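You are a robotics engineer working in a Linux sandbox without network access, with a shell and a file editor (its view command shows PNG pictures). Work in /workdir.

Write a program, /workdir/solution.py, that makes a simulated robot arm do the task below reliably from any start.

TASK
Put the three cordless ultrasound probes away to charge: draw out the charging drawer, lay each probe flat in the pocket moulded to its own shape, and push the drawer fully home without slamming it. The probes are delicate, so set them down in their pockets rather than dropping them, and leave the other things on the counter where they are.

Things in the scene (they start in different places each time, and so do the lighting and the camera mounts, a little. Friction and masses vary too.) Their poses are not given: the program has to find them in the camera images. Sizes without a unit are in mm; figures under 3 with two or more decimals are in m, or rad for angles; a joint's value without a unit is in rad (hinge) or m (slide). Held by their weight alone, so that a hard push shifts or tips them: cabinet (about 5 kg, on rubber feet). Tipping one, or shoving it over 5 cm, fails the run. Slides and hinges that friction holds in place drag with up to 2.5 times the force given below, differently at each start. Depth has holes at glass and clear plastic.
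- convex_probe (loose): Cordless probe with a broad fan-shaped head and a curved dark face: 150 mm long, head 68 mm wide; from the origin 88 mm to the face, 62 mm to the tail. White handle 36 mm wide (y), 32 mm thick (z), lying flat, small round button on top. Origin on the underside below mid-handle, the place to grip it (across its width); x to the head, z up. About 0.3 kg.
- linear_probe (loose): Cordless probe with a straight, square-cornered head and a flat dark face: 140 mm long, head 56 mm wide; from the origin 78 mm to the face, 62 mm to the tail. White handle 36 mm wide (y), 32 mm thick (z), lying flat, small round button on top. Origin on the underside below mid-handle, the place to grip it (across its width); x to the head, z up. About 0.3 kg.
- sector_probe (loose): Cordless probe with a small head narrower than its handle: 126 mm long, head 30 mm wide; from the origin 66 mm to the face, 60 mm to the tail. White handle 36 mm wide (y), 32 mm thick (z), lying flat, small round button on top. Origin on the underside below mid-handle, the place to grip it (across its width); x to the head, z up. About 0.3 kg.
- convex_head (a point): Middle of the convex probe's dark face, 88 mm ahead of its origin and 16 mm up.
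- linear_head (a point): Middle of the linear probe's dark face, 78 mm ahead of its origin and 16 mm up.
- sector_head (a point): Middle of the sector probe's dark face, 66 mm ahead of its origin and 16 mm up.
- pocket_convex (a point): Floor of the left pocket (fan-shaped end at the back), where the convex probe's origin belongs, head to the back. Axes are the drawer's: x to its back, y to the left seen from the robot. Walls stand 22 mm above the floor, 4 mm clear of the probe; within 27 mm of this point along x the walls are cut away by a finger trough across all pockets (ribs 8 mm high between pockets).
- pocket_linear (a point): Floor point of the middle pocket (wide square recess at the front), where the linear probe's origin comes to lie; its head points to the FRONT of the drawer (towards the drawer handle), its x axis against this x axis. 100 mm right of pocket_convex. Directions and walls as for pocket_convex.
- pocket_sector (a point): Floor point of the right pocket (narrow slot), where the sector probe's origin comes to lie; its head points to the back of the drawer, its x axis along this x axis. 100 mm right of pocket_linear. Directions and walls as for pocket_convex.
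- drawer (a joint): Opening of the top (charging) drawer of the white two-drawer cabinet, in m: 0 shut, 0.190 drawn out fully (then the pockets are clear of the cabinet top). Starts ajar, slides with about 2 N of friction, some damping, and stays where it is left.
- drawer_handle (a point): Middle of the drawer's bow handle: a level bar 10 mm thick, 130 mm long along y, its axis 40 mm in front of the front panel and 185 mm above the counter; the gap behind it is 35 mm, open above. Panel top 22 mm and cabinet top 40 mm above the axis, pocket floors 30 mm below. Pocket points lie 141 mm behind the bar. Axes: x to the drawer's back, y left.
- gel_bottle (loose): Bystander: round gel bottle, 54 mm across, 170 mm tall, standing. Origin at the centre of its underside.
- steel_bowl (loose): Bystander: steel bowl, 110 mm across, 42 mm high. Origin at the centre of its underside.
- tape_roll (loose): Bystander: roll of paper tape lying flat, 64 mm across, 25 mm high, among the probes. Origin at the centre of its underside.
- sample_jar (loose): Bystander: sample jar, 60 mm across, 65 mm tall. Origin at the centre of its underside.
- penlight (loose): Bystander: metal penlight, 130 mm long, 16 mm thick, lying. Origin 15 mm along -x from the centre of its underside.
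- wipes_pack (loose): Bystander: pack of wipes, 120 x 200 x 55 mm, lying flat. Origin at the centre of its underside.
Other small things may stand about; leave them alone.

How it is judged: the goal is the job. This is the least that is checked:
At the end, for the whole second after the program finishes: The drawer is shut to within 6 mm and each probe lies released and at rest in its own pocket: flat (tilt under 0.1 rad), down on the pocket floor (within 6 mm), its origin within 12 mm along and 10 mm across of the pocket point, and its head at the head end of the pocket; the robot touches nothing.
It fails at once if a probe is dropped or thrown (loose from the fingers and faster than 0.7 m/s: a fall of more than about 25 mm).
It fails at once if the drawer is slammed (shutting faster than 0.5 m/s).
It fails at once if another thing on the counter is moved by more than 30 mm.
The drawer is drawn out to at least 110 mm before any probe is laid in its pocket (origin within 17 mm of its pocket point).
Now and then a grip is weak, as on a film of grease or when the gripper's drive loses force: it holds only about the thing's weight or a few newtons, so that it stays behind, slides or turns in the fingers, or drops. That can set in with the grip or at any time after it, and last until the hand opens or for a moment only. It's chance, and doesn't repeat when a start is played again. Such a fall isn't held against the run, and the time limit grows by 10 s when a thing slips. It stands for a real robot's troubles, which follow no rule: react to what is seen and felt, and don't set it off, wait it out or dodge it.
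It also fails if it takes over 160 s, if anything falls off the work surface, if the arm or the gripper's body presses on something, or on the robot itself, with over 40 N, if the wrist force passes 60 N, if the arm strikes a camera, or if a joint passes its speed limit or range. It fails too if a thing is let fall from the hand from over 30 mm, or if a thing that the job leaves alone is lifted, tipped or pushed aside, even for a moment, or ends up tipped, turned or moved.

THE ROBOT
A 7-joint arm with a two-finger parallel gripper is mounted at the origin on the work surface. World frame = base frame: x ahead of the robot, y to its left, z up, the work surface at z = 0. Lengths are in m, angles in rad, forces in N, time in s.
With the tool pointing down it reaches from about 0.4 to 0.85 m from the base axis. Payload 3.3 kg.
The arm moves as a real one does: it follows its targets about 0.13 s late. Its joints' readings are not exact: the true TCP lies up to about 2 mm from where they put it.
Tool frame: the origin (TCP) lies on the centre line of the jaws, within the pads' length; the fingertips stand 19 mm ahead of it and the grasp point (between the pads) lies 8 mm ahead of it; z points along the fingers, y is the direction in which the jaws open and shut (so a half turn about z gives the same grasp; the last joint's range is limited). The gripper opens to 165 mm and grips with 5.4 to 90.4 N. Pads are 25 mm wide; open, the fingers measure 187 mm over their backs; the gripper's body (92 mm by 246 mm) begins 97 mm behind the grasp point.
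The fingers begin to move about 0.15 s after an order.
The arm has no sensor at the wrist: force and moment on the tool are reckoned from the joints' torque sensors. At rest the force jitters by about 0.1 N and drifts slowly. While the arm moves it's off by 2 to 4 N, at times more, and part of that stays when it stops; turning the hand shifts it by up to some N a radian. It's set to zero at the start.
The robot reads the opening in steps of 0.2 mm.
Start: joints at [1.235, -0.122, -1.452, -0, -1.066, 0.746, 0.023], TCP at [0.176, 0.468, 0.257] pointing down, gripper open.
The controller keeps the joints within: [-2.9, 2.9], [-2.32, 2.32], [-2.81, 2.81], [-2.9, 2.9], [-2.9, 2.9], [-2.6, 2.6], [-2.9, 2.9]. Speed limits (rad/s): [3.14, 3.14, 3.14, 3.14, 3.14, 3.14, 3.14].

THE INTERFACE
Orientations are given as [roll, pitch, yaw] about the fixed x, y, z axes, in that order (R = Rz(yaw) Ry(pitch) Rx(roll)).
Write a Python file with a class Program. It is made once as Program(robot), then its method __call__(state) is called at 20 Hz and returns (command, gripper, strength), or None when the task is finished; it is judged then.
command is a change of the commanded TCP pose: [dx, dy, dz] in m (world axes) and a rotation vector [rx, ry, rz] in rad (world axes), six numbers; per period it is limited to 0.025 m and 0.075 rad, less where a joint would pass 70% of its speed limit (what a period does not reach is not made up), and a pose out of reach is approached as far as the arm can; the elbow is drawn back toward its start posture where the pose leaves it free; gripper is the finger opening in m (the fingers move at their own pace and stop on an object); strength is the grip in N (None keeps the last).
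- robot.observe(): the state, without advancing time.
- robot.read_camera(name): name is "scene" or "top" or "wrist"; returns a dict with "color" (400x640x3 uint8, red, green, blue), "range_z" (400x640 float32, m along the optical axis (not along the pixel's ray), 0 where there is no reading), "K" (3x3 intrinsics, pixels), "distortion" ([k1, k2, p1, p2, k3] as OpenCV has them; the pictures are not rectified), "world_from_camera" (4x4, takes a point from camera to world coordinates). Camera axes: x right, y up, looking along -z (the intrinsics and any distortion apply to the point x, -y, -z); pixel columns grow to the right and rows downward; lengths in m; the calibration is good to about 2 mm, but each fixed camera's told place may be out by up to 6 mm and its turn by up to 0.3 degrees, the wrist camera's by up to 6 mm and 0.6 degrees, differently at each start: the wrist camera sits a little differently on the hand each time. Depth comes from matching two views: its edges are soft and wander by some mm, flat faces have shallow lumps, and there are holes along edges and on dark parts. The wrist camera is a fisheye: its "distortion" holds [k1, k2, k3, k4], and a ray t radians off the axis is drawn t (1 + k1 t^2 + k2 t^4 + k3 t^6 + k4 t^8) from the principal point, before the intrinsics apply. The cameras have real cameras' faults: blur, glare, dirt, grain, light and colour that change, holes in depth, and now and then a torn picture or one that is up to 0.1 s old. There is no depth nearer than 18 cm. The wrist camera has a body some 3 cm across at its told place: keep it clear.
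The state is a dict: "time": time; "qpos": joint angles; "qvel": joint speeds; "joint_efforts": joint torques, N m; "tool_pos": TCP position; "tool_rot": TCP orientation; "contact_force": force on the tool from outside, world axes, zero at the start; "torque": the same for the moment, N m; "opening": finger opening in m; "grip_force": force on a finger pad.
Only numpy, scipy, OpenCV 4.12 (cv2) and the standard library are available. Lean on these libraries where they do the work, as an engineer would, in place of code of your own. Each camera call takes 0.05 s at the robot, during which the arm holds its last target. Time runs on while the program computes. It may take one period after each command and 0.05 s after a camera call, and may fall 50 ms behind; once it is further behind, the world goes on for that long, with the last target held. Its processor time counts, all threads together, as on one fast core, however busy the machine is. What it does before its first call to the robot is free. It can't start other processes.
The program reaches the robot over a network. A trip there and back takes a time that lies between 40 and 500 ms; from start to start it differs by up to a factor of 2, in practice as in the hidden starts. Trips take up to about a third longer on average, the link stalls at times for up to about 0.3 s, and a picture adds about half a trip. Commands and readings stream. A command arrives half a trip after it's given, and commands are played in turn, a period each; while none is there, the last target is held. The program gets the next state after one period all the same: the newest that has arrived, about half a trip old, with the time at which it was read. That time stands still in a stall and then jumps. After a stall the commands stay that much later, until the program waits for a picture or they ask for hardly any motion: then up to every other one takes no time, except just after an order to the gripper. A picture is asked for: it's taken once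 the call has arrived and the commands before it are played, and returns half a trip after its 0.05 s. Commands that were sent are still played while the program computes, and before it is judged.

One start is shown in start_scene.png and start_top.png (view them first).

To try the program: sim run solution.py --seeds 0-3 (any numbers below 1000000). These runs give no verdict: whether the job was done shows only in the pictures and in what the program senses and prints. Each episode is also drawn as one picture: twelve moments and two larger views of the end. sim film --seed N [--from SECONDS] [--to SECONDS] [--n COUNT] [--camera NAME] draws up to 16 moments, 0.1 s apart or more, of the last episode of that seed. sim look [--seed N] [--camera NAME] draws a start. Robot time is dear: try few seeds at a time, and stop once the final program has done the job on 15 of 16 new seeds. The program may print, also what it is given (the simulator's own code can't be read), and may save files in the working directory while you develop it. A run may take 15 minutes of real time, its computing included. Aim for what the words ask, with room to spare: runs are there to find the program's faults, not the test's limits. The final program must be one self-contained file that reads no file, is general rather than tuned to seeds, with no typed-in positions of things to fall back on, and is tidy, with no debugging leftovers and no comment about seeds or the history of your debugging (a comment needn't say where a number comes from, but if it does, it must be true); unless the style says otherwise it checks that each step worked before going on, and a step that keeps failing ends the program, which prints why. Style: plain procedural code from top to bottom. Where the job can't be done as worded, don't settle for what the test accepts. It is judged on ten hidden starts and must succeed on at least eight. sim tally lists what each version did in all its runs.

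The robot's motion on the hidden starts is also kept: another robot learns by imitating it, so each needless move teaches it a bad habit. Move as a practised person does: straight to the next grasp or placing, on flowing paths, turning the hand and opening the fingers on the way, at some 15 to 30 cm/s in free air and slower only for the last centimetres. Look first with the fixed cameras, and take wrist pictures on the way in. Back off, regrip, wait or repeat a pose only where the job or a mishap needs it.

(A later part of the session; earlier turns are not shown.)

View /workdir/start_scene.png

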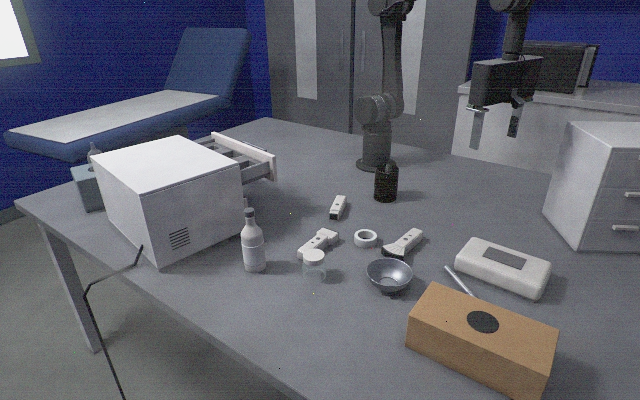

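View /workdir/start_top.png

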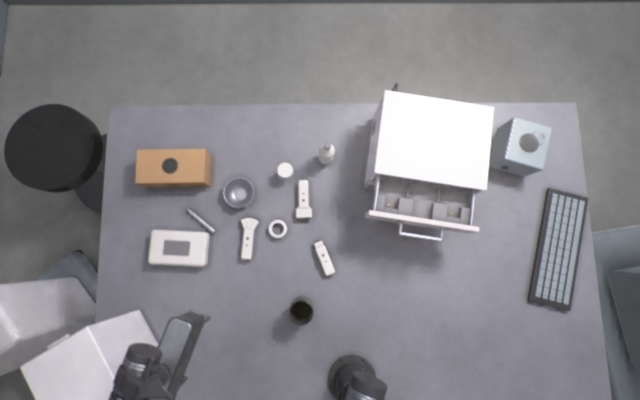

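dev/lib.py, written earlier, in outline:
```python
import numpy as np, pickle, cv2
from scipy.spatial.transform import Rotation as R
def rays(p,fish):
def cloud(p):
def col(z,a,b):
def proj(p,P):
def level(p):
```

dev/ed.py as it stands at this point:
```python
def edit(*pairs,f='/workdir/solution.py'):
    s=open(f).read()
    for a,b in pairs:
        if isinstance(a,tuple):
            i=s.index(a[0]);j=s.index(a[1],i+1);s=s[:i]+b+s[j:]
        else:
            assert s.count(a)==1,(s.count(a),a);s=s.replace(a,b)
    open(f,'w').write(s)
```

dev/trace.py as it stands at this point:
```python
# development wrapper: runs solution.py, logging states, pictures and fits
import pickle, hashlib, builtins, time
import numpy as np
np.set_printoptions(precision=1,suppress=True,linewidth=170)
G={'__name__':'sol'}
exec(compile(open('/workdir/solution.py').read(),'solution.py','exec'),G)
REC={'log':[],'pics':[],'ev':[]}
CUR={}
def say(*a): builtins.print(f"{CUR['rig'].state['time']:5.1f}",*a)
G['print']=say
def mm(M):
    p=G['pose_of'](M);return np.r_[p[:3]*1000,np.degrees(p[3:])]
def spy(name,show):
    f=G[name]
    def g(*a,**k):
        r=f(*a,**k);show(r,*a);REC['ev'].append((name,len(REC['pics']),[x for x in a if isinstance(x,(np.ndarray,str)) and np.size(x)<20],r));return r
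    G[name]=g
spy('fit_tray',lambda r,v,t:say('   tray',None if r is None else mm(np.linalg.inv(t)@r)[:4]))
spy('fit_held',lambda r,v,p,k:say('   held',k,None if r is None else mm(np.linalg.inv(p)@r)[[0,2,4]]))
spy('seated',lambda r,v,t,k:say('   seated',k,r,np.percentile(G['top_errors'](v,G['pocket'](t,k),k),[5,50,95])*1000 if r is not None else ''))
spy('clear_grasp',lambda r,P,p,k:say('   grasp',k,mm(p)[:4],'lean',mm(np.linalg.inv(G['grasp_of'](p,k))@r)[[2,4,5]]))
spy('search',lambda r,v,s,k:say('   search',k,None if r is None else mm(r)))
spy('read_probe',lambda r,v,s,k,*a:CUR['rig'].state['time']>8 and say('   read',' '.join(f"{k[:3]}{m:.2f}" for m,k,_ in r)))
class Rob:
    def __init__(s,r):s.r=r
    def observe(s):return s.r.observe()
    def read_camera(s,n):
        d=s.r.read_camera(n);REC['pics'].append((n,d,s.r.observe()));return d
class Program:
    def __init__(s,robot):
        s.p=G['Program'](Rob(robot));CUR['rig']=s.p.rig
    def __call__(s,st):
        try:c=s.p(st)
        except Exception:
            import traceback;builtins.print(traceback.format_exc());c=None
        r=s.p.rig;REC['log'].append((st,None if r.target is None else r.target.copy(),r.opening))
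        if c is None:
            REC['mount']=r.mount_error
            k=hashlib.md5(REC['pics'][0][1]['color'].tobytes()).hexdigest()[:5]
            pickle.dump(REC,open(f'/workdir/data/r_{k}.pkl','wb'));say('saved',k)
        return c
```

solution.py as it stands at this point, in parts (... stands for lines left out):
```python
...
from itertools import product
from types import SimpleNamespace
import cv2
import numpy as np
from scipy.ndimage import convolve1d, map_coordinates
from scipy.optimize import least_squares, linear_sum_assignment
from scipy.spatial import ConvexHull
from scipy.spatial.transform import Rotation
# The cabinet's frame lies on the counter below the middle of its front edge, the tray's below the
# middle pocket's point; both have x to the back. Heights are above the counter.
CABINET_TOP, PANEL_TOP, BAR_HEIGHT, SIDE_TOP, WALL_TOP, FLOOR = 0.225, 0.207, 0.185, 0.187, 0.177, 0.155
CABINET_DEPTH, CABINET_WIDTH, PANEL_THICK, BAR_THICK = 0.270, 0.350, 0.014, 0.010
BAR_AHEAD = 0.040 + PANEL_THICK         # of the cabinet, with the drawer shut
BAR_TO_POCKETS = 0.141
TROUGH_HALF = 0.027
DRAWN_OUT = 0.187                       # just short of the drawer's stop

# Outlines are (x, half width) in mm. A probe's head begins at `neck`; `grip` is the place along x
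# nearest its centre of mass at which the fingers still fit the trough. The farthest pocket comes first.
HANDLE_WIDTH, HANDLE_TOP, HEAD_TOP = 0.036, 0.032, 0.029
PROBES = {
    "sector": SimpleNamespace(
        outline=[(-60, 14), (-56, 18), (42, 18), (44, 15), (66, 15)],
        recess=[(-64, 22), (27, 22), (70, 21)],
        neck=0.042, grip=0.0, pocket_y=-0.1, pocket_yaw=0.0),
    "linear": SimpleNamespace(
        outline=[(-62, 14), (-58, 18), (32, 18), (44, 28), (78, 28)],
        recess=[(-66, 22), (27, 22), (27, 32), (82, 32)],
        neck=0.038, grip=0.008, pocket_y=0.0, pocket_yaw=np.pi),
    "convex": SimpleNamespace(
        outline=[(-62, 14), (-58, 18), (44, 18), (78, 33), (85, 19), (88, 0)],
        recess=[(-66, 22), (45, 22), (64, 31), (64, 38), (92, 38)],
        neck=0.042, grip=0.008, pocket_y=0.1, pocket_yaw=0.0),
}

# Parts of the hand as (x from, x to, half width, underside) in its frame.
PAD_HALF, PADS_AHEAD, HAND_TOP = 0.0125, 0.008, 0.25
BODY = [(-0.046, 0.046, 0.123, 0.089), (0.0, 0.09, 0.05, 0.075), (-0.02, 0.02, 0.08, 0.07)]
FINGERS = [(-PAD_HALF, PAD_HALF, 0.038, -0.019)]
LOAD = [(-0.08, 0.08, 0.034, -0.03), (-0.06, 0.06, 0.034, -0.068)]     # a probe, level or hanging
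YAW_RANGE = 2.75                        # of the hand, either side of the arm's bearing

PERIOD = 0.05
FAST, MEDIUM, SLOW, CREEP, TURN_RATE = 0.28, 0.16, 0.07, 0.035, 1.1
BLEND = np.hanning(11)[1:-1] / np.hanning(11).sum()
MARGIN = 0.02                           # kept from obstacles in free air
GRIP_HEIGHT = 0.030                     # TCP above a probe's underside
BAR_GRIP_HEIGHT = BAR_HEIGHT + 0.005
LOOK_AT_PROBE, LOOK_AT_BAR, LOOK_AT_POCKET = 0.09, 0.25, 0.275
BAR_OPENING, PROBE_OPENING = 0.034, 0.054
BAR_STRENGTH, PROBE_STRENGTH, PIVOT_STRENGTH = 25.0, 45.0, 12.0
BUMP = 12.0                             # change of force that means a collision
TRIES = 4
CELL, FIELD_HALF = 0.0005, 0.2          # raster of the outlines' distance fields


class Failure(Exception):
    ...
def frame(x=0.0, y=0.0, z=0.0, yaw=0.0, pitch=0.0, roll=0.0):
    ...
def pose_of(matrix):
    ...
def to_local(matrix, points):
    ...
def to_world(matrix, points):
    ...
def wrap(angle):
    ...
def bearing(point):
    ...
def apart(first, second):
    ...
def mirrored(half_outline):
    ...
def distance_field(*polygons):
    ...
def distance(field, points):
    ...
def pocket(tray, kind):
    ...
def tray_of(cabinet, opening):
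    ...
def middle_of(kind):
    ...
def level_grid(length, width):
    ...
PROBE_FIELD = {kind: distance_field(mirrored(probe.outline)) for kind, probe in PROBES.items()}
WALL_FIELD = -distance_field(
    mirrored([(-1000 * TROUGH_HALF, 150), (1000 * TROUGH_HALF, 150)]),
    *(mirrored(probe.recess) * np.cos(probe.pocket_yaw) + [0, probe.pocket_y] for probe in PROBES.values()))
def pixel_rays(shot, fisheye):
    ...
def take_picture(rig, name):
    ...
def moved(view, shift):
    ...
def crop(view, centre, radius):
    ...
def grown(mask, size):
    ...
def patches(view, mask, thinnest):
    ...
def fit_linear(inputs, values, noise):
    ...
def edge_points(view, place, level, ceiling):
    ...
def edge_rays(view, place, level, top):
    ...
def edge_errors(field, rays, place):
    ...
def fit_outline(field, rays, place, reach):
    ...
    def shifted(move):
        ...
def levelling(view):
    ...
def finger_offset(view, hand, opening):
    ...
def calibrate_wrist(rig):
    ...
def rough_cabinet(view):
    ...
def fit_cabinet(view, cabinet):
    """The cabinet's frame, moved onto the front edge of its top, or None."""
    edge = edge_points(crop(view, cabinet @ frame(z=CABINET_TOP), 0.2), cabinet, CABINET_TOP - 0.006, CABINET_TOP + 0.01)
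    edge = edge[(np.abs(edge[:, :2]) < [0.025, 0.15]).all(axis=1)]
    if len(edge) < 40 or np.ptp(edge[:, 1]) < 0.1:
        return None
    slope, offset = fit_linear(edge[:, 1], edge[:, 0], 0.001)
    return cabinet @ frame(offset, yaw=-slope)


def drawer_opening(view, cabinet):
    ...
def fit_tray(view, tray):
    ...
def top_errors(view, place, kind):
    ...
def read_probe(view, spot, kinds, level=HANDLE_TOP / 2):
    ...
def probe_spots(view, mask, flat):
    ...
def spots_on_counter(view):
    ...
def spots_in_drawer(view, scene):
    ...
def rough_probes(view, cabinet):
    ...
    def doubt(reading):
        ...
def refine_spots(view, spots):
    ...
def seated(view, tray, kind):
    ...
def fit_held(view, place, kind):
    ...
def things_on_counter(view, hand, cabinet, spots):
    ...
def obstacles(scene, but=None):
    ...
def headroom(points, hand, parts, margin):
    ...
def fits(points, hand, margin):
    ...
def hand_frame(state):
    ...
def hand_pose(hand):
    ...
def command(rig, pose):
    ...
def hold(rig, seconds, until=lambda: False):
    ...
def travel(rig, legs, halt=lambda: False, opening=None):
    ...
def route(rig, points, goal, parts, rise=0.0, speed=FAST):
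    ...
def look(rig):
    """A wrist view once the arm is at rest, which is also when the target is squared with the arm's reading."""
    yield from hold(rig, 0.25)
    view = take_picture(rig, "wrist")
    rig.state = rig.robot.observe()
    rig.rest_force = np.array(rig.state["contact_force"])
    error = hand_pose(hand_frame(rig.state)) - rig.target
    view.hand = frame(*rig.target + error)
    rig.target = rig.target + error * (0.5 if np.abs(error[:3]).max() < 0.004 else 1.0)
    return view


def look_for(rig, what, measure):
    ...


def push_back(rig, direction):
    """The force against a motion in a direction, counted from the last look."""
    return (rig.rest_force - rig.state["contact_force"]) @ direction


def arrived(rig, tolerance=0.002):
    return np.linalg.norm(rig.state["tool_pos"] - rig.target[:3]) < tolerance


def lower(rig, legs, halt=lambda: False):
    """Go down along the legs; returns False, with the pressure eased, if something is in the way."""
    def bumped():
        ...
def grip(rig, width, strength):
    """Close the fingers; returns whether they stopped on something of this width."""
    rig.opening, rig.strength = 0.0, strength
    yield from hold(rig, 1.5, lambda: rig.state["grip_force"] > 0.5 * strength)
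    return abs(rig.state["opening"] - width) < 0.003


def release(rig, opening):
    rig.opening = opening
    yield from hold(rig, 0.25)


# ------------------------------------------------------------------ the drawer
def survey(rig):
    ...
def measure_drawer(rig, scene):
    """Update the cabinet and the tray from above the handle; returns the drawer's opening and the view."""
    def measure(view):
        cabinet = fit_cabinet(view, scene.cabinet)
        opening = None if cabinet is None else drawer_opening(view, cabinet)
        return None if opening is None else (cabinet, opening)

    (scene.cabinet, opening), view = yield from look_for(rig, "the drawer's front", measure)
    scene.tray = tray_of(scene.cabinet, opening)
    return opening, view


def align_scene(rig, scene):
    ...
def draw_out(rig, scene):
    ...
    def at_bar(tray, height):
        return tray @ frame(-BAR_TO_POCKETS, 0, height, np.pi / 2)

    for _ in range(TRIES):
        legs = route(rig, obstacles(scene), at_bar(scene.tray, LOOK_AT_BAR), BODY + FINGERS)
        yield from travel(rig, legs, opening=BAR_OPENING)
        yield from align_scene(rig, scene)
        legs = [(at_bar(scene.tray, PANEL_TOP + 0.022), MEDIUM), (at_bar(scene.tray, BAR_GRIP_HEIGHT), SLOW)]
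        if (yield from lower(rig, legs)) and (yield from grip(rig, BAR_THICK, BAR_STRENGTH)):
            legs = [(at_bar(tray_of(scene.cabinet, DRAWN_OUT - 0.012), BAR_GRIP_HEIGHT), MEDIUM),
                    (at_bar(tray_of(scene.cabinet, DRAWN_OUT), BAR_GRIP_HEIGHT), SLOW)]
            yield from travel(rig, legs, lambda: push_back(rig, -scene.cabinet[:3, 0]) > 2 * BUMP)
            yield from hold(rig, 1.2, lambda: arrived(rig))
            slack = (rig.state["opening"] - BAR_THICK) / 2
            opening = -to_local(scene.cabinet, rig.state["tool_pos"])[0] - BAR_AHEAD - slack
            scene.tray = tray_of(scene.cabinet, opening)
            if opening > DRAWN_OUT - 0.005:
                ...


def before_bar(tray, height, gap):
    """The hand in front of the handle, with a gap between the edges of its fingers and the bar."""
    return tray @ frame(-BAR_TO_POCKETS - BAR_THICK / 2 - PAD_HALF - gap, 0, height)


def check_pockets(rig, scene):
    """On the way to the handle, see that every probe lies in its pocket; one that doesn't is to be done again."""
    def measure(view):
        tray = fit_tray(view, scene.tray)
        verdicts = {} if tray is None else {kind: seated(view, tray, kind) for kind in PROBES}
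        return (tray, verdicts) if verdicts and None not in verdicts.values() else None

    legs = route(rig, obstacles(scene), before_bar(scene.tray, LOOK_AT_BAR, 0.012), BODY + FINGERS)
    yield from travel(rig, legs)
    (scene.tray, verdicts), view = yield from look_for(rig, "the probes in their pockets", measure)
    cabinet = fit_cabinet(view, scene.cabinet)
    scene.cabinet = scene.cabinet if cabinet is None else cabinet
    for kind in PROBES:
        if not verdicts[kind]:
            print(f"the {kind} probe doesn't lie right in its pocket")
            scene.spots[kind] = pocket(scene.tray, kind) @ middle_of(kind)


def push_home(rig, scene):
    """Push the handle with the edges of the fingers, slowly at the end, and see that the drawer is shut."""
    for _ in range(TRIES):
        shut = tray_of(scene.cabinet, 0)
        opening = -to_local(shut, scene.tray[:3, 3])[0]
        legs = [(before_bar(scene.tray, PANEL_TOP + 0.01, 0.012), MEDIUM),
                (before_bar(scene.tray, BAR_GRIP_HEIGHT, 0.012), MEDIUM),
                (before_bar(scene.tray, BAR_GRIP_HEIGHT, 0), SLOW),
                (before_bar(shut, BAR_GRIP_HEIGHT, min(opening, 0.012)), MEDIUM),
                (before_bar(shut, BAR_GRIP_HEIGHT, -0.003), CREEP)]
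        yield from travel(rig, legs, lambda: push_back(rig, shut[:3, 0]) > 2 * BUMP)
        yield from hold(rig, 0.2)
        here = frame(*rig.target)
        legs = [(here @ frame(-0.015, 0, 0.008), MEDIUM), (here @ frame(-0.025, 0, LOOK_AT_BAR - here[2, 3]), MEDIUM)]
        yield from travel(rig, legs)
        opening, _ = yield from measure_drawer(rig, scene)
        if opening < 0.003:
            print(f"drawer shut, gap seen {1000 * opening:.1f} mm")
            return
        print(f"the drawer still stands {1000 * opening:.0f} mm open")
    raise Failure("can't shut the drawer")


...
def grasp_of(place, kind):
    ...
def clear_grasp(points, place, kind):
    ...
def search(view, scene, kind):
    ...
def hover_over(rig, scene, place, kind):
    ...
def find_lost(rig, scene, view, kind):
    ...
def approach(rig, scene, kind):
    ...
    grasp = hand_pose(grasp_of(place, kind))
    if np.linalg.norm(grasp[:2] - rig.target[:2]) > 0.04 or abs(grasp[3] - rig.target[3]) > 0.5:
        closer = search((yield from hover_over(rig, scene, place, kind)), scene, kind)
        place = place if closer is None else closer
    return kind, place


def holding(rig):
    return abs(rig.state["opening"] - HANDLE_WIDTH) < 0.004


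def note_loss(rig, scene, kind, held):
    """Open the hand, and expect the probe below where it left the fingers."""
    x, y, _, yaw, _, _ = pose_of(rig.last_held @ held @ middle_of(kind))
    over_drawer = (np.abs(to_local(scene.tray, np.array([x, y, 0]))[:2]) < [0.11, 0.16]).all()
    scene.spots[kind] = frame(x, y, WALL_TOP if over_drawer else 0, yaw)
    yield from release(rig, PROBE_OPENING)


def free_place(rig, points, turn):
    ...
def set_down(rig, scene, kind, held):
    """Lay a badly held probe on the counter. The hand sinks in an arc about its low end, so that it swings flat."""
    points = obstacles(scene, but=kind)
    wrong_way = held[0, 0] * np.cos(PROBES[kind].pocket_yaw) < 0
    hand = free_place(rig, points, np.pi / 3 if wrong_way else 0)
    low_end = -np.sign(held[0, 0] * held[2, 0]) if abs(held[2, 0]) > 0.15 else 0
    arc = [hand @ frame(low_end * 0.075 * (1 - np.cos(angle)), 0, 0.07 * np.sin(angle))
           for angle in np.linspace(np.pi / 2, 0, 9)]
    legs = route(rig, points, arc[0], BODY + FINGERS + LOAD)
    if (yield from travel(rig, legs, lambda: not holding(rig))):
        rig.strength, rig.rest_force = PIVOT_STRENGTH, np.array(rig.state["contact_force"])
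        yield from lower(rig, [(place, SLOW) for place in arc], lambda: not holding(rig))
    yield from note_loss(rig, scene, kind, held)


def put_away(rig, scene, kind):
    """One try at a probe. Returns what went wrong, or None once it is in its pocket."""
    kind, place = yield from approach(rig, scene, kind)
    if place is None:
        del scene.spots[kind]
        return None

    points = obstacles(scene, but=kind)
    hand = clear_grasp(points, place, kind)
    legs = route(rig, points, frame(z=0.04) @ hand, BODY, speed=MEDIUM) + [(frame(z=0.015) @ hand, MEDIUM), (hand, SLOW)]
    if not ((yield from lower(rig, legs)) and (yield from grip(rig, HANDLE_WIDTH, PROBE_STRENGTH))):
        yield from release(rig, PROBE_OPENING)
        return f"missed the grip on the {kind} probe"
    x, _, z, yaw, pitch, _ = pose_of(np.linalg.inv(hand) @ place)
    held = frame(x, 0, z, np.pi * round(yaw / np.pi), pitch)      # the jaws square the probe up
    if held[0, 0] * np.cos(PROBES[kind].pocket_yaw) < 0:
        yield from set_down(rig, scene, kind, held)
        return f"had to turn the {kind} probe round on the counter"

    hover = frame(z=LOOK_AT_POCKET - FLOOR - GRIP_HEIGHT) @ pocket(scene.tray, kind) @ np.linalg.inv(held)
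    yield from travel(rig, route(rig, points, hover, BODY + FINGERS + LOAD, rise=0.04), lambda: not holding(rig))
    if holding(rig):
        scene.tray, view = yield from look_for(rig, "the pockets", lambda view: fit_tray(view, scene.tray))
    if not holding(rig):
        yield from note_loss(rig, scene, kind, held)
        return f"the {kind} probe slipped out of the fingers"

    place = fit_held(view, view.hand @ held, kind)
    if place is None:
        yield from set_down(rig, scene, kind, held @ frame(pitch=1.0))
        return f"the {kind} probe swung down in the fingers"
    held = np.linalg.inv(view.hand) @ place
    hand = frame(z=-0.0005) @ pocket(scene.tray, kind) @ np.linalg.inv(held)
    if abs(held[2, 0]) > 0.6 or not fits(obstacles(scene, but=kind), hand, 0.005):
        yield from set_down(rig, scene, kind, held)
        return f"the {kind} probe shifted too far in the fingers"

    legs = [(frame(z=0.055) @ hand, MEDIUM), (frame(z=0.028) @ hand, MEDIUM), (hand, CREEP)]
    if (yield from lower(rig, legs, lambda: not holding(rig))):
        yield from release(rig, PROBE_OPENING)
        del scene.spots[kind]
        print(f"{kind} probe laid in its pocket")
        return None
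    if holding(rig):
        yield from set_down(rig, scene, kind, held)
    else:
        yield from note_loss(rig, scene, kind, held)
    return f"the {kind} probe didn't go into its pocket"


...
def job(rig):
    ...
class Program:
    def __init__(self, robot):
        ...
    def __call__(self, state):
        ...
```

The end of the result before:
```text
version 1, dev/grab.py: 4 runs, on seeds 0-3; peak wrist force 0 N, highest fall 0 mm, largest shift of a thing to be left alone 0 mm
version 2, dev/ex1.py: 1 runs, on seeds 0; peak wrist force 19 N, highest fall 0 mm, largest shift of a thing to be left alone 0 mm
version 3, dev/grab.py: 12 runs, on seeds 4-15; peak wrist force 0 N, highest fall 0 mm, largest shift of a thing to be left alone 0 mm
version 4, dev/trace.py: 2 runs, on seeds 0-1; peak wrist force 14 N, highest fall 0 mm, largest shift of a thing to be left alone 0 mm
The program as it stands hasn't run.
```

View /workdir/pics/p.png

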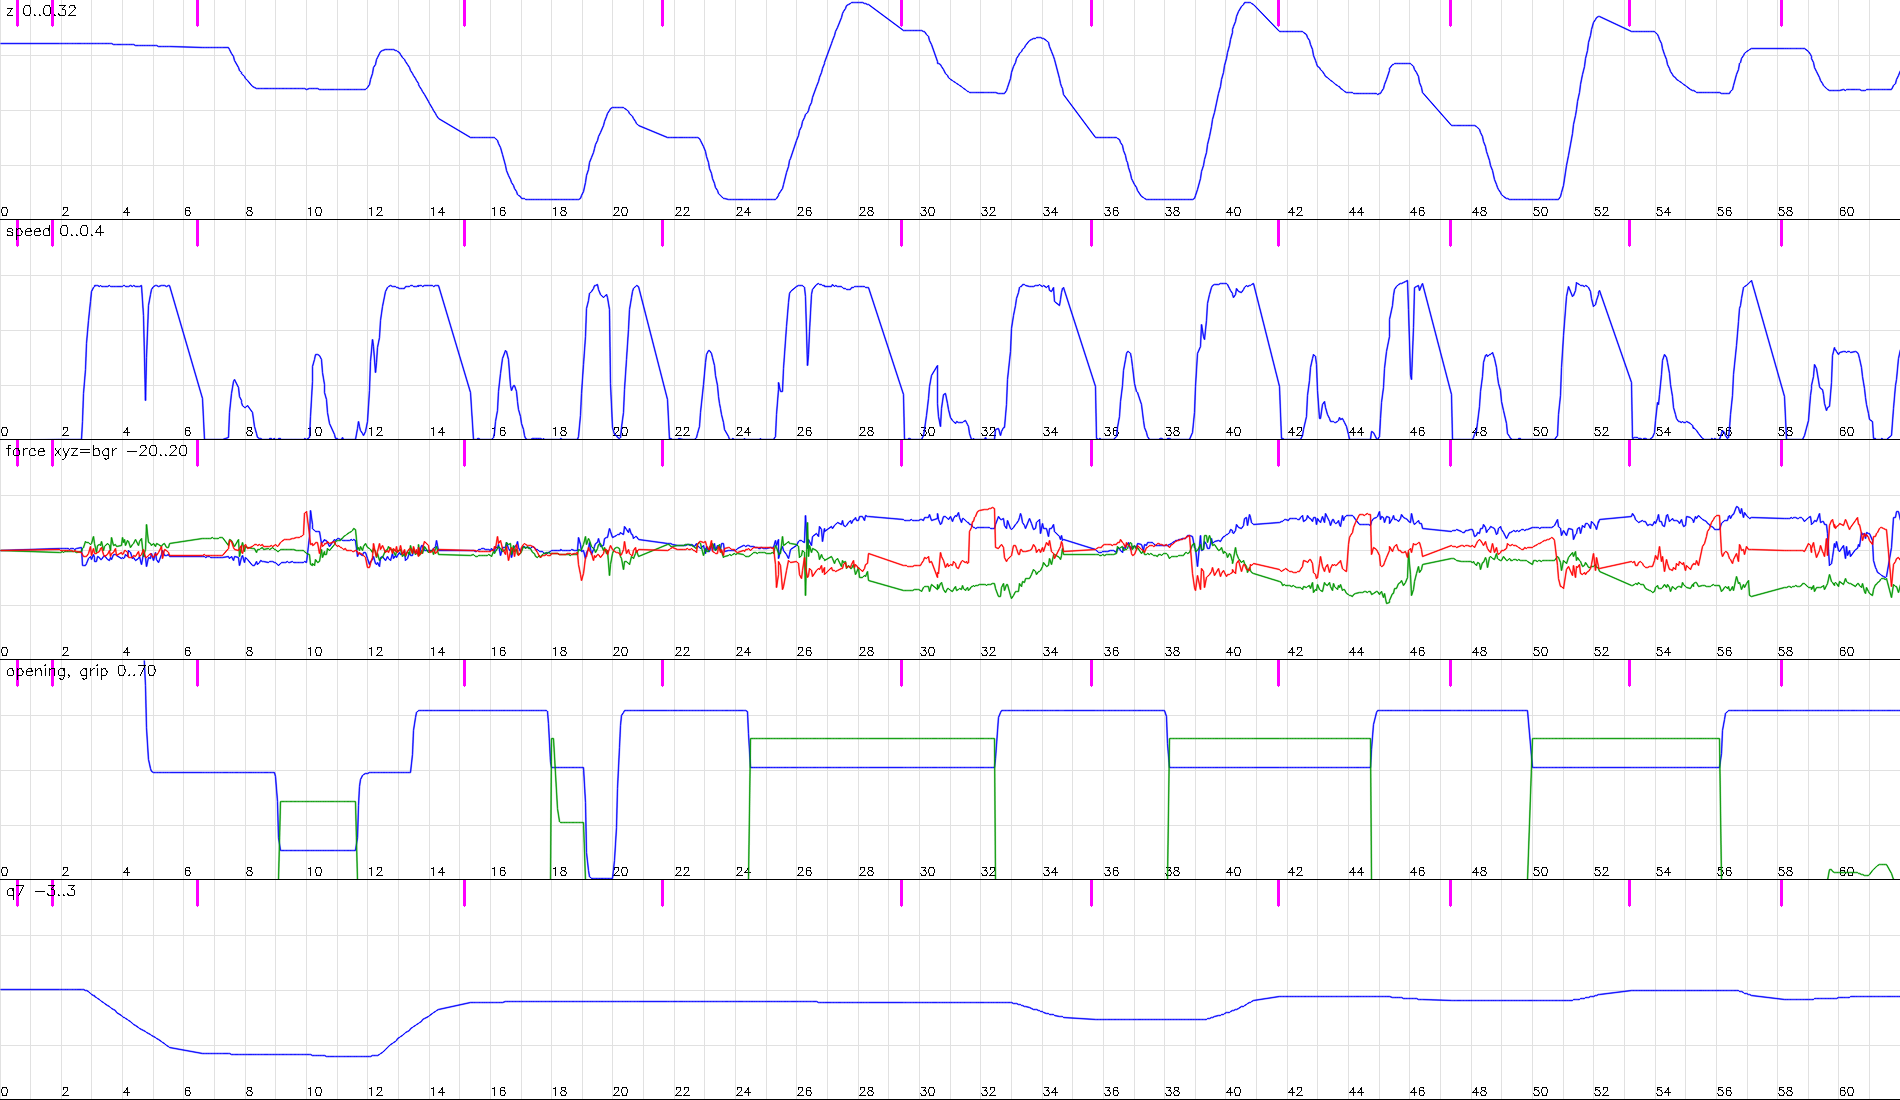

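```bash
cd /workdir; cat > dev/an.py <<'E'
import sys,pickle;sys.path.insert(0,'/workdir')
from solution import *
np.set_printoptions(precision=1,suppress=True,linewidth=170)
rays={}
def view_of(R,i):
    class F:
        def read_camera(s,n):return R['pics'][i][1]
    return take_picture(SimpleNamespace(robot=F(),rays=rays,mount_error=R['mount']),R['pics'][i][0])
def mm(M):p=pose_of(M);return np.r_[p[:3]*1000,np.degrees(p[3:])]
if __name__=='__main__':
  for k in sys.argv[1:]:
    R=pickle.load(open(f'/workdir/data/r_{k}.pkl','rb'))
    ev=[e for e in R['ev'] if e[0]=='seated']
    if not ev:continue
    _,n,(tray,_),_=ev[-1];v=view_of(R,n-1);o=[]
    for kind in PROBES:
        p=pocket(tray,kind);f,s=fit_outline(PROBE_FIELD[kind],edge_rays(v,p,.0255,.029),p,.008)
        o.append(f'{kind[:3]} {mm(np.linalg.inv(p)@f)[[0,1,3]]}')
    print(k,*o)
E
python3 dev/an.py dcdb3 da8cc; python3 - <<'E'
import pickle,numpy as np
np.set_printoptions(precision=1,suppress=True,linewidth=170)
L=pickle.load(open('/workdir/data/r_dcdb3.pkl','rb'))['log']
for s,t,o in L:
    if 31.2<s['time']<32.5 or 60.6<s['time']<62:print(round(s['time'],2),s['tool_pos']*1000,t[:3]*1000,s['contact_force'],o)
E
```

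```text
dcdb3 sec [ 0.4  0.2 -0.1] lin [ 0.3  0.2 -0.2] con [-2.7 -0.9 -0.1]
da8cc sec [-0.6  0.4  0.1] lin [ 1.4  0.3 -0.6] con [-1.9 -1.5 -0.3]
31.22 [ 530.2 -321.5  198.3] [ 530.3 -321.4  183.8] [ 6.  -7.4 -3.1] 0.0
31.27 [ 530.3 -321.6  196.7] [ 530.3 -321.4  183.8] [ 6.8 -7.2 -3.4] 0.0
31.32 [ 530.3 -321.6  195.1] [ 530.3 -321.4  183.8] [ 5.9 -6.9 -2.8] 0.0
31.37 [ 530.4 -321.6  193.5] [ 530.3 -321.4  183.8] [ 5.  -7.2 -2.1] 0.0
31.39 [ 530.4 -321.6  192.7] [ 530.3 -321.4  183.8] [ 5.8 -6.4 -1.9] 0.0
31.44 [ 530.4 -321.6  191. ] [ 530.3 -321.4  183.8] [ 5.8 -7.1 -2.2] 0.0
31.49 [ 530.4 -321.6  189.3] [ 530.3 -321.4  183.8] [ 5.4 -7.3 -2.2] 0.0
31.54 [ 530.4 -321.6  187.7] [ 530.3 -321.4  183.8] [ 5.2 -7.  -2. ] 0.0
31.57 [ 530.4 -321.6  187. ] [ 530.3 -321.4  183.8] [ 5.  -6.8 -2.5] 0.0
31.59 [ 530.3 -321.6  186.3] [ 530.3 -321.4  183.8] [ 5.  -7.4 -2.3] 0.054
31.64 [ 530.3 -321.6  185.7] [ 530.3 -321.4  183.8] [ 4.7 -7.2  3.4] 0.054
31.69 [ 530.3 -321.6  185.7] [ 530.3 -321.4  183.8] [ 4.7 -6.7  4.1] 0.054
31.74 [ 530.4 -321.6  185.6] [ 530.3 -321.4  183.8] [ 4.2 -6.6  5.2] 0.054
31.76 [ 530.4 -321.6  185.6] [ 530.3 -321.4  183.8] [ 4.1 -6.5  5.2] 0.054
31.8 [ 530.3 -321.6  185.5] [ 530.3 -321.4  184.1] [ 4.  -6.6  5.9] 0.054
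31.82 [ 530.3 -321.6  185.5] [ 530.3 -321.4  185.3] [ 4.  -6.4  6.1] 0.054
31.9 [ 530.4 -321.6  185.4] [ 530.3 -321.4  188.4] [ 4.2 -6.4  7.1] 0.054
31.95 [ 530.4 -321.7  185.4] [ 530.5 -321.2  193.8] [ 4.1 -6.3  7.3] 0.054
32.12 [ 530.4 -321.6  185.5] [ 531.1 -320.2  201.2] [ 4.1 -6.3  7.4] 0.054
32.14 [ 530.4 -321.6  185.4] [ 532.8 -317.8  209.8] [ 4.1 -6.4  7.4] 0.054
32.18 [ 530.3 -321.6  185.4] [ 535.9 -313.4  218.3] [ 4.1 -6.4  7.4] 0.054
32.23 [ 530.4 -321.6  185.4] [ 540.4 -306.6  225.5] [ 4.  -6.2  7.4] 0.054
32.28 [ 530.4 -321.6  185.4] [ 546.2 -297.8  231.1] [ 4.1 -6.2  7.6] 0.054
32.33 [ 530.4 -321.6  185.4] [ 552.9 -287.3  235.2] [ 3.9 -6.2  7.6] 0.054
32.34 [ 530.4 -321.6  185.4] [ 559.9 -276.   238.5] [ 4.  -6.2  7.6] 0.054
32.39 [ 530.4 -321.6  185.4] [ 566.8 -264.2  241.6] [ 3.9 -6.1  7.7] 0.054
32.44 [ 530.4 -321.6  185.4] [ 573.5 -252.3  244.7] [ 3.9 -6.1  7.6] 0.054
32.49 [ 531.1 -322.   185.1] [ 579.9 -240.3  247.8] [ 4.7 -6.9  0.5] 0.054
60.63 [ 540.5 -220.6  189.2] [ 580.6 -228.4  190. ] [ 1.  -6.1  4.6] 0.054
60.67 [ 546.6 -221.8  189.1] [ 580.6 -228.4  190. ] [ 0.6 -6.4  4.7] 0.054
60.73 [ 553.1 -223.1  189.1] [ 580.6 -228.4  190. ] [ 3.1 -6.8  3.1] 0.054
60.77 [ 558.7 -224.2  189. ] [ 580.6 -228.4  190. ] [ 2.9 -6.1  1.8] 0.054
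60.83 [ 563.3 -225.1  189. ] [ 580.6 -228.4  190. ] [ 3.  -7.6  3. ] 0.054
60.85 [ 565.2 -225.5  189. ] [ 580.5 -228.4  190.1] [ 2.1 -7.9  2.5] 0.054
60.9 [ 568.3 -226.1  189.1] [ 579.8 -228.3  190.4] [ 3.2 -6.7  2.8] 0.054
60.95 [ 570.7 -226.6  189.2] [ 578.4 -228.   191.3] [ 3.  -7.6  2.3] 0.054
61.0 [ 572.5 -226.9  189.2] [ 576.1 -227.6  193.1] [ 2.9 -7.9  1.7] 0.054
61.09 [ 575.5 -227.5  189.2] [ 573.  -227.   196.2] [ 1.7 -8.3  0.9] 0.054
61.14 [ 575.6 -227.5  189.2] [ 569.7 -226.4  200.7] [-1.9 -7.3  2.4] 0.054
61.19 [ 575.8 -227.6  189.1] [ 566.5 -225.8  206.5] [-3.2 -6.3  2.4] 0.054
61.22 [ 575.8 -227.6  189.2] [ 563.8 -225.3  213.3] [-3.5 -6.3  3. ] 0.054
61.27 [ 575.8 -227.6  189.2] [ 561.8 -224.9  220.7] [-4.1 -5.9  3.1] 0.054
61.32 [ 575.8 -227.6  189.2] [ 560.2 -224.6  228.1] [-4.2 -5.7  3.9] 0.054
61.37 [ 575.8 -227.6  189.2] [ 558.9 -224.3  235. ] [-4.5 -5.4  4. ] 0.054
61.4 [ 575.9 -227.6  189.2] [ 557.8 -224.1  240.8] [-4.7 -5.3  4.1] 0.054
61.4 [ 575.9 -227.6  189.2] [ 557.  -224.   245.1] [-4.7 -5.3  4.1] 0.054
61.41 [ 575.8 -227.6  189.2] [ 556.4 -223.9  247.9] [-4.8 -5.3  4. ] 0.054
61.46 [ 575.9 -227.6  189.2] [ 556.2 -223.8  249.3] [-4.9 -5.3  3.9] 0.054
61.51 [ 575.8 -227.6  189.2] [ 556.1 -223.8  249.9] [-4.9 -5.3  3.7] 0.054
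61.56 [ 575.9 -227.7  189.2] [ 556.  -223.8  250. ] [-4.9 -5.3  3.7] 0.054
61.71 [ 575.6 -227.2  190.3] [ 556.  -223.8  250. ] [ 0.5 -8.7 -6.7] 0.054
61.79 [ 575.2 -226.5  195. ] [ 556.  -223.8  250. ] [ 5.9 -6.3 -2.6] 0.054
61.83 [ 574.8 -226.4  199.1] [ 556.  -223.8  250. ] [ 5.9 -6.7 -2.2] 0.054
61.88 [ 573.1 -225.9  204.3] [ 556.  -223.8  250. ] [ 7.  -6.6 -1.6] 0.054
61.93 [ 568.6 -224.3  210. ] [ 556.  -223.8  250. ] [ 7.  -7.7 -1.4] 0.054
61.99 [ 563.6 -222.6  218. ] [ 555.9 -224.2  250. ] [ 5.4 -6.3 -1.9] 0.054
```

```bash
cd /workdir; cat > dev/t4.py <<'E'
from an import *
from lib import col
from scipy.spatial import cKDTree
log,pics=pickle.load(open('data/ex1.pkl','rb'))
class F:
    def read_camera(s,n):return pics[s.n]
f=F();f.n='start';rig=Program(f).rig;rig.state=pics['start']['st'];calibrate_wrist(rig)
c0=frame(.6529,-.2457,0,-.1949)
for n in ['h26','hup','k0','k2','k3','conover']:
    f.n=n;v=take_picture(rig,'wrist');c=fit_cabinet(v,c0);o=drawer_opening(v,c);t=fit_tray(v,tray_of(c,.11 if n=='h26' else .19))
    print(n,mm(c)[[0,1,3]],o,'from tray',87-mm(np.linalg.inv(c)@t)[0])
ims=[]
for k in ['dcdb3','da8cc']:
    R=pickle.load(open(f'/workdir/data/r_{k}.pkl','rb'))
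    _,n,(tray,_),_=[e for e in R['ev'] if e[0]=='seated'][-1];v=view_of(R,n-1)
    P=to_local(tray,v.points.reshape(-1,3));P=P[(P[:,2]>.14)]
    A,B=np.meshgrid(np.arange(.12,-.12,-.0003),np.arange(.17,-.17,-.0003),indexing='ij');d,i=cKDTree(P[:,:2]).query(np.dstack([A,B]));Z=P[i,2];Z[d>.003]=np.nan
    im=col(Z,.16,.192)
    for kind in PROBES:
        O=to_world(pocket(np.eye(4),kind),np.c_[mirrored(PROBES[kind].outline),np.zeros(2*len(PROBES[kind].outline))])
        cv2.polylines(im,[np.c_[(.17-O[:,1])/.0003,(.12-O[:,0])/.0003].astype(np.int32)],True,(255,255,255))
    ims.append(im)
cv2.imwrite('pics/a.png',np.vstack(ims))
E
python3 dev/t4.py
```

View /workdir/pics/a.png

```text
h26 [ 647.0026 -244.5358  -10.7416] 0.11135550240467057 from tray 110.70137251430127
hup [ 644.8322 -244.1074  -10.7644] 0.1929962699179461 from tray 192.5921499037039
k0 [ 643.9337 -243.93    -11.0719] 0.18898497856635027 from tray 192.5002085852973
k2 [ 643.2509 -243.7952  -11.2744] 0.18359409050217299 from tray 192.3405778799309
k3 [ 643.7387 -243.8915  -11.3301] 0.1899225797235836 from tray 191.94280160613067
conover [ 644.1663 -243.9759  -11.2973] None from tray 192.31622025147658
```

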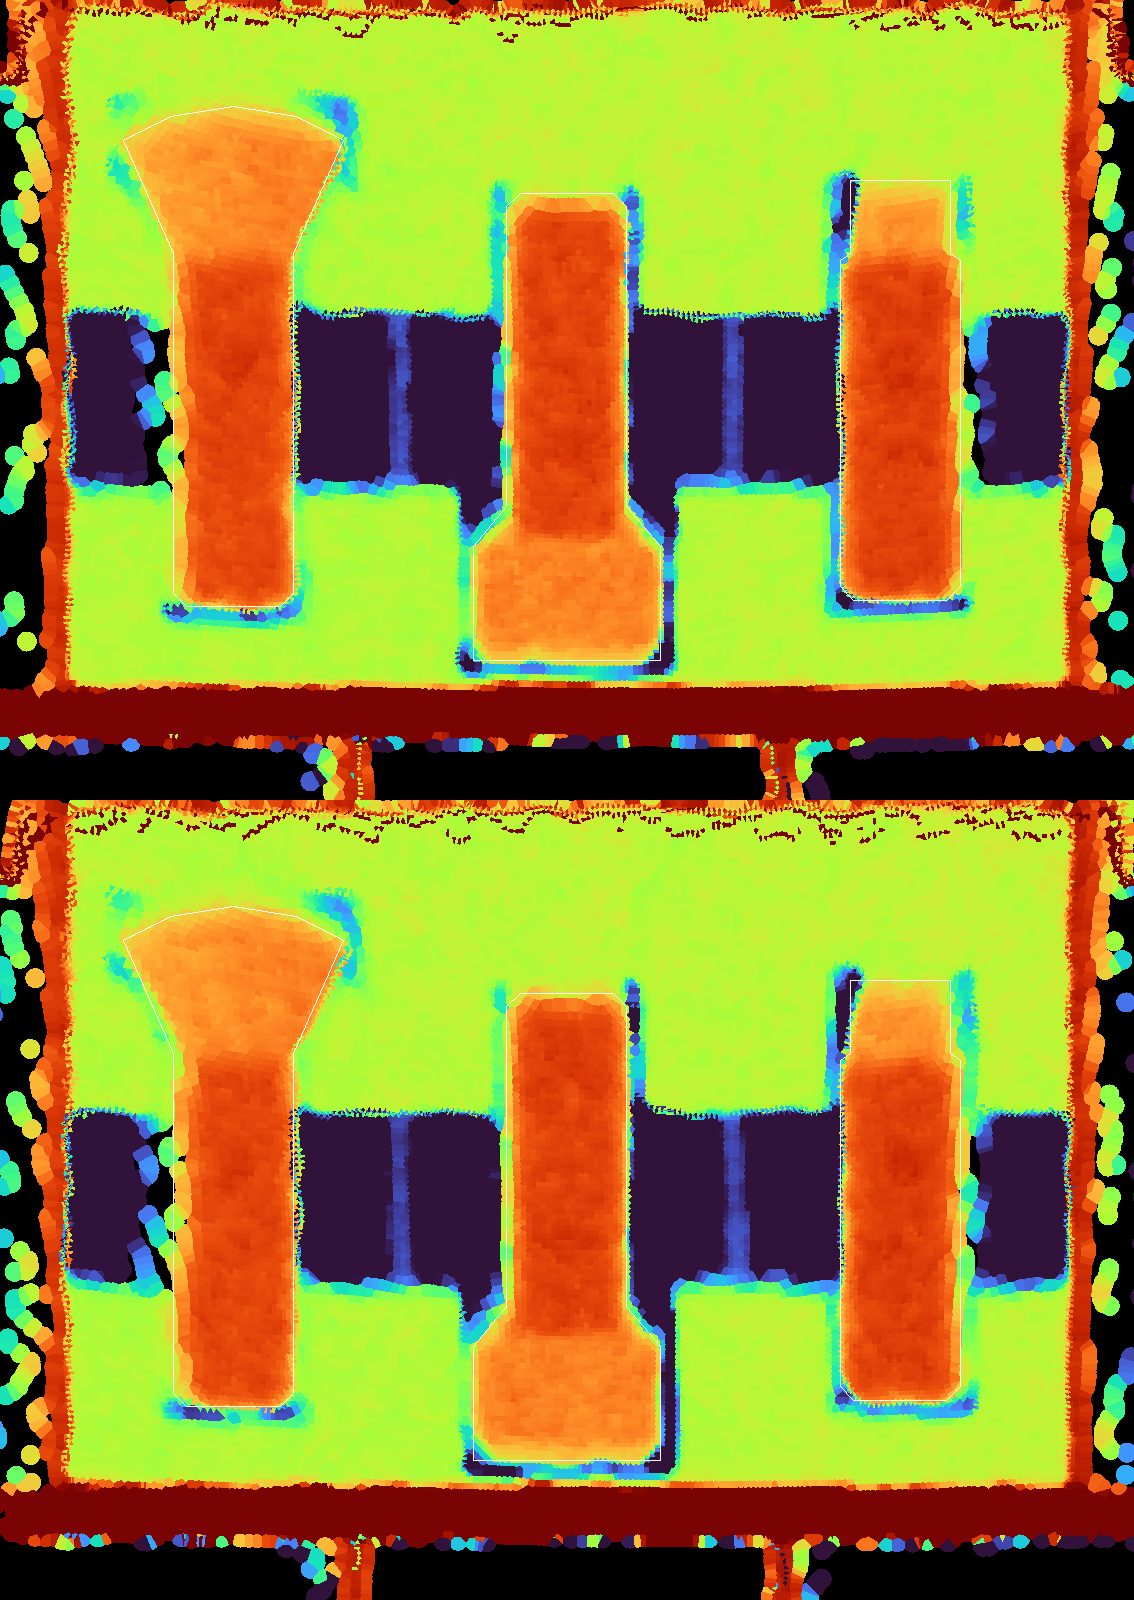

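```bash
cd /workdir; cat > dev/e2.py <<'E'
from ed import edit
edit(
("    return cabinet @ frame(offset, yaw=-slope)","    return cabinet @ frame(offset - EDGE_BLUR, yaw=-slope)"),
("TRIES = 4\n","TRIES = 4\nEDGE_BLUR = 0.002                       # by which the wrist camera's depth shrinks the cabinet's top\n"),
("(-0.06, 0.06, 0.034, -0.068)]","(-0.04, 0.04, 0.03, -0.06)]"),
("BAR_STRENGTH, PROBE_STRENGTH, PIVOT_STRENGTH = 25.0, 45.0, 12.0","BAR_STRENGTH, CARRY_STRENGTH = 25.0, 45.0\nLAY_STRENGTH = 15.0                     # lets a probe give way in the fingers if it meets something"),
(("def arrived(","def release("),'''def bumped(rig):
    return push_back(rig, [0, 0, -1]) > BUMP


def arrived(rig, tolerance):
    return np.linalg.norm(rig.state["tool_pos"] - rig.target[:3]) < tolerance


def holding(rig):
    return abs(rig.state["opening"] - HANDLE_WIDTH) < 0.004


def take_hold(rig, legs, width, strength):
    """Go down along the legs and close the fingers; returns whether they got there and grip something this wide."""
    if not (yield from travel(rig, legs, lambda: bumped(rig))):
        return False
    rig.opening, rig.strength = 0.0, strength
    yield from hold(rig, 1.5, lambda: rig.state["grip_force"] > 0.5 * strength or bumped(rig))
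    yield from hold(rig, 0.3, lambda: abs(rig.state["opening"] - width) < 0.003)
    return arrived(rig, 0.006) and abs(rig.state["opening"] - width) < 0.003


def lay_down(rig, legs):
    """Lower the probe along the legs in a light grip; returns whether it got there, unhindered and still held."""
    def hindered():
        return bumped(rig) or not holding(rig)

    rig.strength = LAY_STRENGTH
    if (yield from travel(rig, legs, hindered)):
        yield from hold(rig, 1.2, lambda: arrived(rig, 0.008) or hindered())
    return holding(rig) and rig.state["tool_pos"][2] - legs[-1][0][2, 3] < 0.008


'''),
('''def holding(rig):
    return abs(rig.state["opening"] - HANDLE_WIDTH) < 0.004


def note_loss''','def note_loss'),
("if (yield from lower(rig, legs)) and (yield from grip(rig, BAR_THICK, BAR_STRENGTH)):","if (yield from take_hold(rig, legs, BAR_THICK, BAR_STRENGTH)):"),
("lambda: arrived(rig))","lambda: arrived(rig, 0.003))"),
("DRAWN_OUT - 0.005:","DRAWN_OUT - 0.006:"),
("DRAWN_OUT = 0.187 ","DRAWN_OUT = 0.186 "),
('''        rig.strength, rig.rest_force = PIVOT_STRENGTH, np.array(rig.state["contact_force"])
        yield from lower(rig, [(place, SLOW) for place in arc], lambda: not holding(rig))
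''','''        rig.rest_force = np.array(rig.state["contact_force"])
        yield from lay_down(rig, [(place, SLOW) for place in arc])
'''),
("if not ((yield from lower(rig, legs)) and (yield from grip(rig, HANDLE_WIDTH, PROBE_STRENGTH))):","if not (yield from take_hold(rig, legs, HANDLE_WIDTH, CARRY_STRENGTH)):"),
("if (yield from lower(rig, legs, lambda: not holding(rig))):","if (yield from lay_down(rig, legs)):"),
("hand = frame(z=-0.0005) @ pocket","hand = pocket"),
("    points = obstacles(scene, but=kind)\n    wrong_way","    rig.strength = CARRY_STRENGTH\n    points = obstacles(scene, but=kind)\n    wrong_way"),
(("    for kind in PROBES:\n        if not verdicts","def push_home"),"    check_seats(view, scene)\n\n\n"),
(("    def measure(view):\n        tray = fit_tray(view, scene.tray)\n        verdicts","    legs = route(rig, obstacles(scene), before_bar"),'''    def measure(view):
        tray = fit_tray(view, scene.tray)
        return None if tray is None or any(seated(view, tray, kind) is None for kind in PROBES) else tray

'''),
("(scene.tray, verdicts), view = yield","scene.tray, view = yield"),
('''see that every probe lies in its pocket; one that doesn't is to be done again."""''','''see that every probe lies in its pocket."""'''),
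("def check_pockets(",'''def check_seats(view, scene):
    """Mark any probe that was laid down but doesn't lie right as still to be done."""
    for kind in PROBES:
        if kind not in scene.spots and seated(view, scene.tray, kind) is False:
            print(f"the {kind} probe doesn't lie right in its pocket")
            scene.spots[kind] = pocket(scene.tray, kind) @ middle_of(kind)


def check_pockets('''),
('''lambda view: fit_tray(view, scene.tray))
''','''lambda view: fit_tray(view, scene.tray))
        check_seats(view, scene)
'''),
)
E
python3 dev/e2.py; sed -i "s/^spy('seated',lambda r,v,t,k:say(/spy('seated',lambda r,v,t,k:r is not True and say(/" dev/trace.py; sim run dev/trace.py --seeds 4,5,7 
```

```text
seed 4: ran (52.15 s, 0.97 s of it while the program computed)
  peaks (forces smoothed over 0.04 s; joint_speed as a share of its limit): {'wrist_N': 21.19, 'joint_speed': 0.22}
  printed:
      6.0    tray [1.3 2.6 0.5 0.2]
      9.8 drawer drawn out to 184 mm
     13.2    read sec0.04 sec0.14 con0.27 con0.26 lin0.27 lin0.31
     13.2    grasp sector [628.8 174.7   0.   71.8] lean [0. 0. 0.]
     19.0    tray [-2.1 -0.3  0.  -0.1]
     19.0    held sector [-0.3 -0.1  0.8]
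     21.2 sector probe laid in its pocket
     24.6    read con0.07 con0.22 lin0.03 lin0.22
     24.6    grasp linear [ 435.   115.5    0.  -159.9] lean [0. 0. 0.]
     29.7    tray [ 1.2 -0.2  0.1 -0. ]
     29.7    held linear [ 0.  -0.  -0.1]
     31.8 linear probe laid in its pocket
     35.9    read con0.05 con0.35
     35.9    grasp convex [470.7 400.6   0.   62.5] lean [0. 0. 0.]
     41.6    tray [ 0.6  0.4 -0.1 -0.1]
     41.6    held convex [ 0.   0.4 -0.1]
     43.8 convex probe laid in its pocket
     46.0    tray [ 3.1  2.2 -0.1  0. ]
     50.6 drawer shut, gap seen 0.7 mm
     50.6 saved 047aa
seed 5: ran (52.14 s, 0.84 s of it while the program computed)
  peaks (forces smoothed over 0.04 s; joint_speed as a share of its limit): {'wrist_N': 10.18, 'joint_speed': 0.4}
  printed:
      6.0    tray [2.4 1.4 0.4 0.3]
     10.1 drawer drawn out to 183 mm
     13.5    read sec0.04 sec0.11 con0.23 con0.22 lin0.24 lin0.29
     13.5    grasp sector [652.2 163.4   0.   15.6] lean [0. 0. 0.]
     19.2    tray [-2.  -0.5  0.   0. ]
     19.2    held sector [-0.3  0.3  0.8]
     21.4 sector probe laid in its pocket
     24.6    read con0.08 con0.24 lin0.03 lin0.21
     24.6    grasp linear [ 435.9   96.6    0.  -160.8] lean [ -0.2   0.  -11.5]
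     29.9    tray [ 0.1 -0.2  0.2 -0. ]
     29.9    held linear [ 0.  -1.8 -0. ]
     32.1 linear probe laid in its pocket
     36.0    read con0.05 con0.35
     36.0    grasp convex [480.4 396.5   0.  -18.4] lean [0. 0. 0.]
     41.5    tray [-0.4  0.  -0.1  0.1]
     41.5    held convex [-0.   0.9  0. ]
     43.7 convex probe laid in its pocket
     45.9    tray [ 1.6  0.3 -0.  -0.1]
     50.5 drawer shut, gap seen 0.8 mm
     50.5 saved 37544
seed 7: ran (50.73 s, 0.82 s of it while the program computed)
  peaks (forces smoothed over 0.04 s; joint_speed as a share of its limit): {'wrist_N': 9.14, 'joint_speed': 0.33}
  printed:
      5.9    tray [ 2.5 -0.5  0.5  0.1]
      9.7 drawer drawn out to 185 mm
     13.5    read con0.31 con0.41 lin0.33 lin0.38 sec0.08 sec0.18
     13.5    grasp sector [453.7 377.9   0.   74.2] lean [0. 0. 0.]
     19.9    tray [-1.4 -0.4  0.1 -0.2]
     19.9    held sector [-0.3  0.7  0.8]
     21.9 sector probe laid in its pocket
     24.9    read con0.13 con0.29 lin0.03 lin0.23
     24.9    grasp linear [ 461.2   75.8    0.  -177.4] lean [ -0.8 -25.8  -5.7]
     30.6    tray [ 0.8 -1.1  1.5 -0.1]
     30.6    held linear [ 4.2  0.9 -0.4]
     32.6 linear probe laid in its pocket
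     35.6    read con0.02 con0.32
     35.6    grasp convex [625.7 146.3   0.   55.1] lean [0. 0. 0.]
     40.3    tray [ 1.8  0.1 -1.4  0.1]
     40.3    held convex [-0.1  1.8  0.3]
     42.4 convex probe laid in its pocket
     44.7    tray [ 0.   2.7 -0.2  0.1]
     49.2 drawer shut, gap seen 0.8 mm
     49.2 saved 9ac4b
seed 4 drawn, picture: /workdir/pics/film_22_4.png
seed 5 drawn, picture: /workdir/pics/film_22_5.png
seed 7 drawn, picture: /workdir/pics/film_22_7.png
3 run
```

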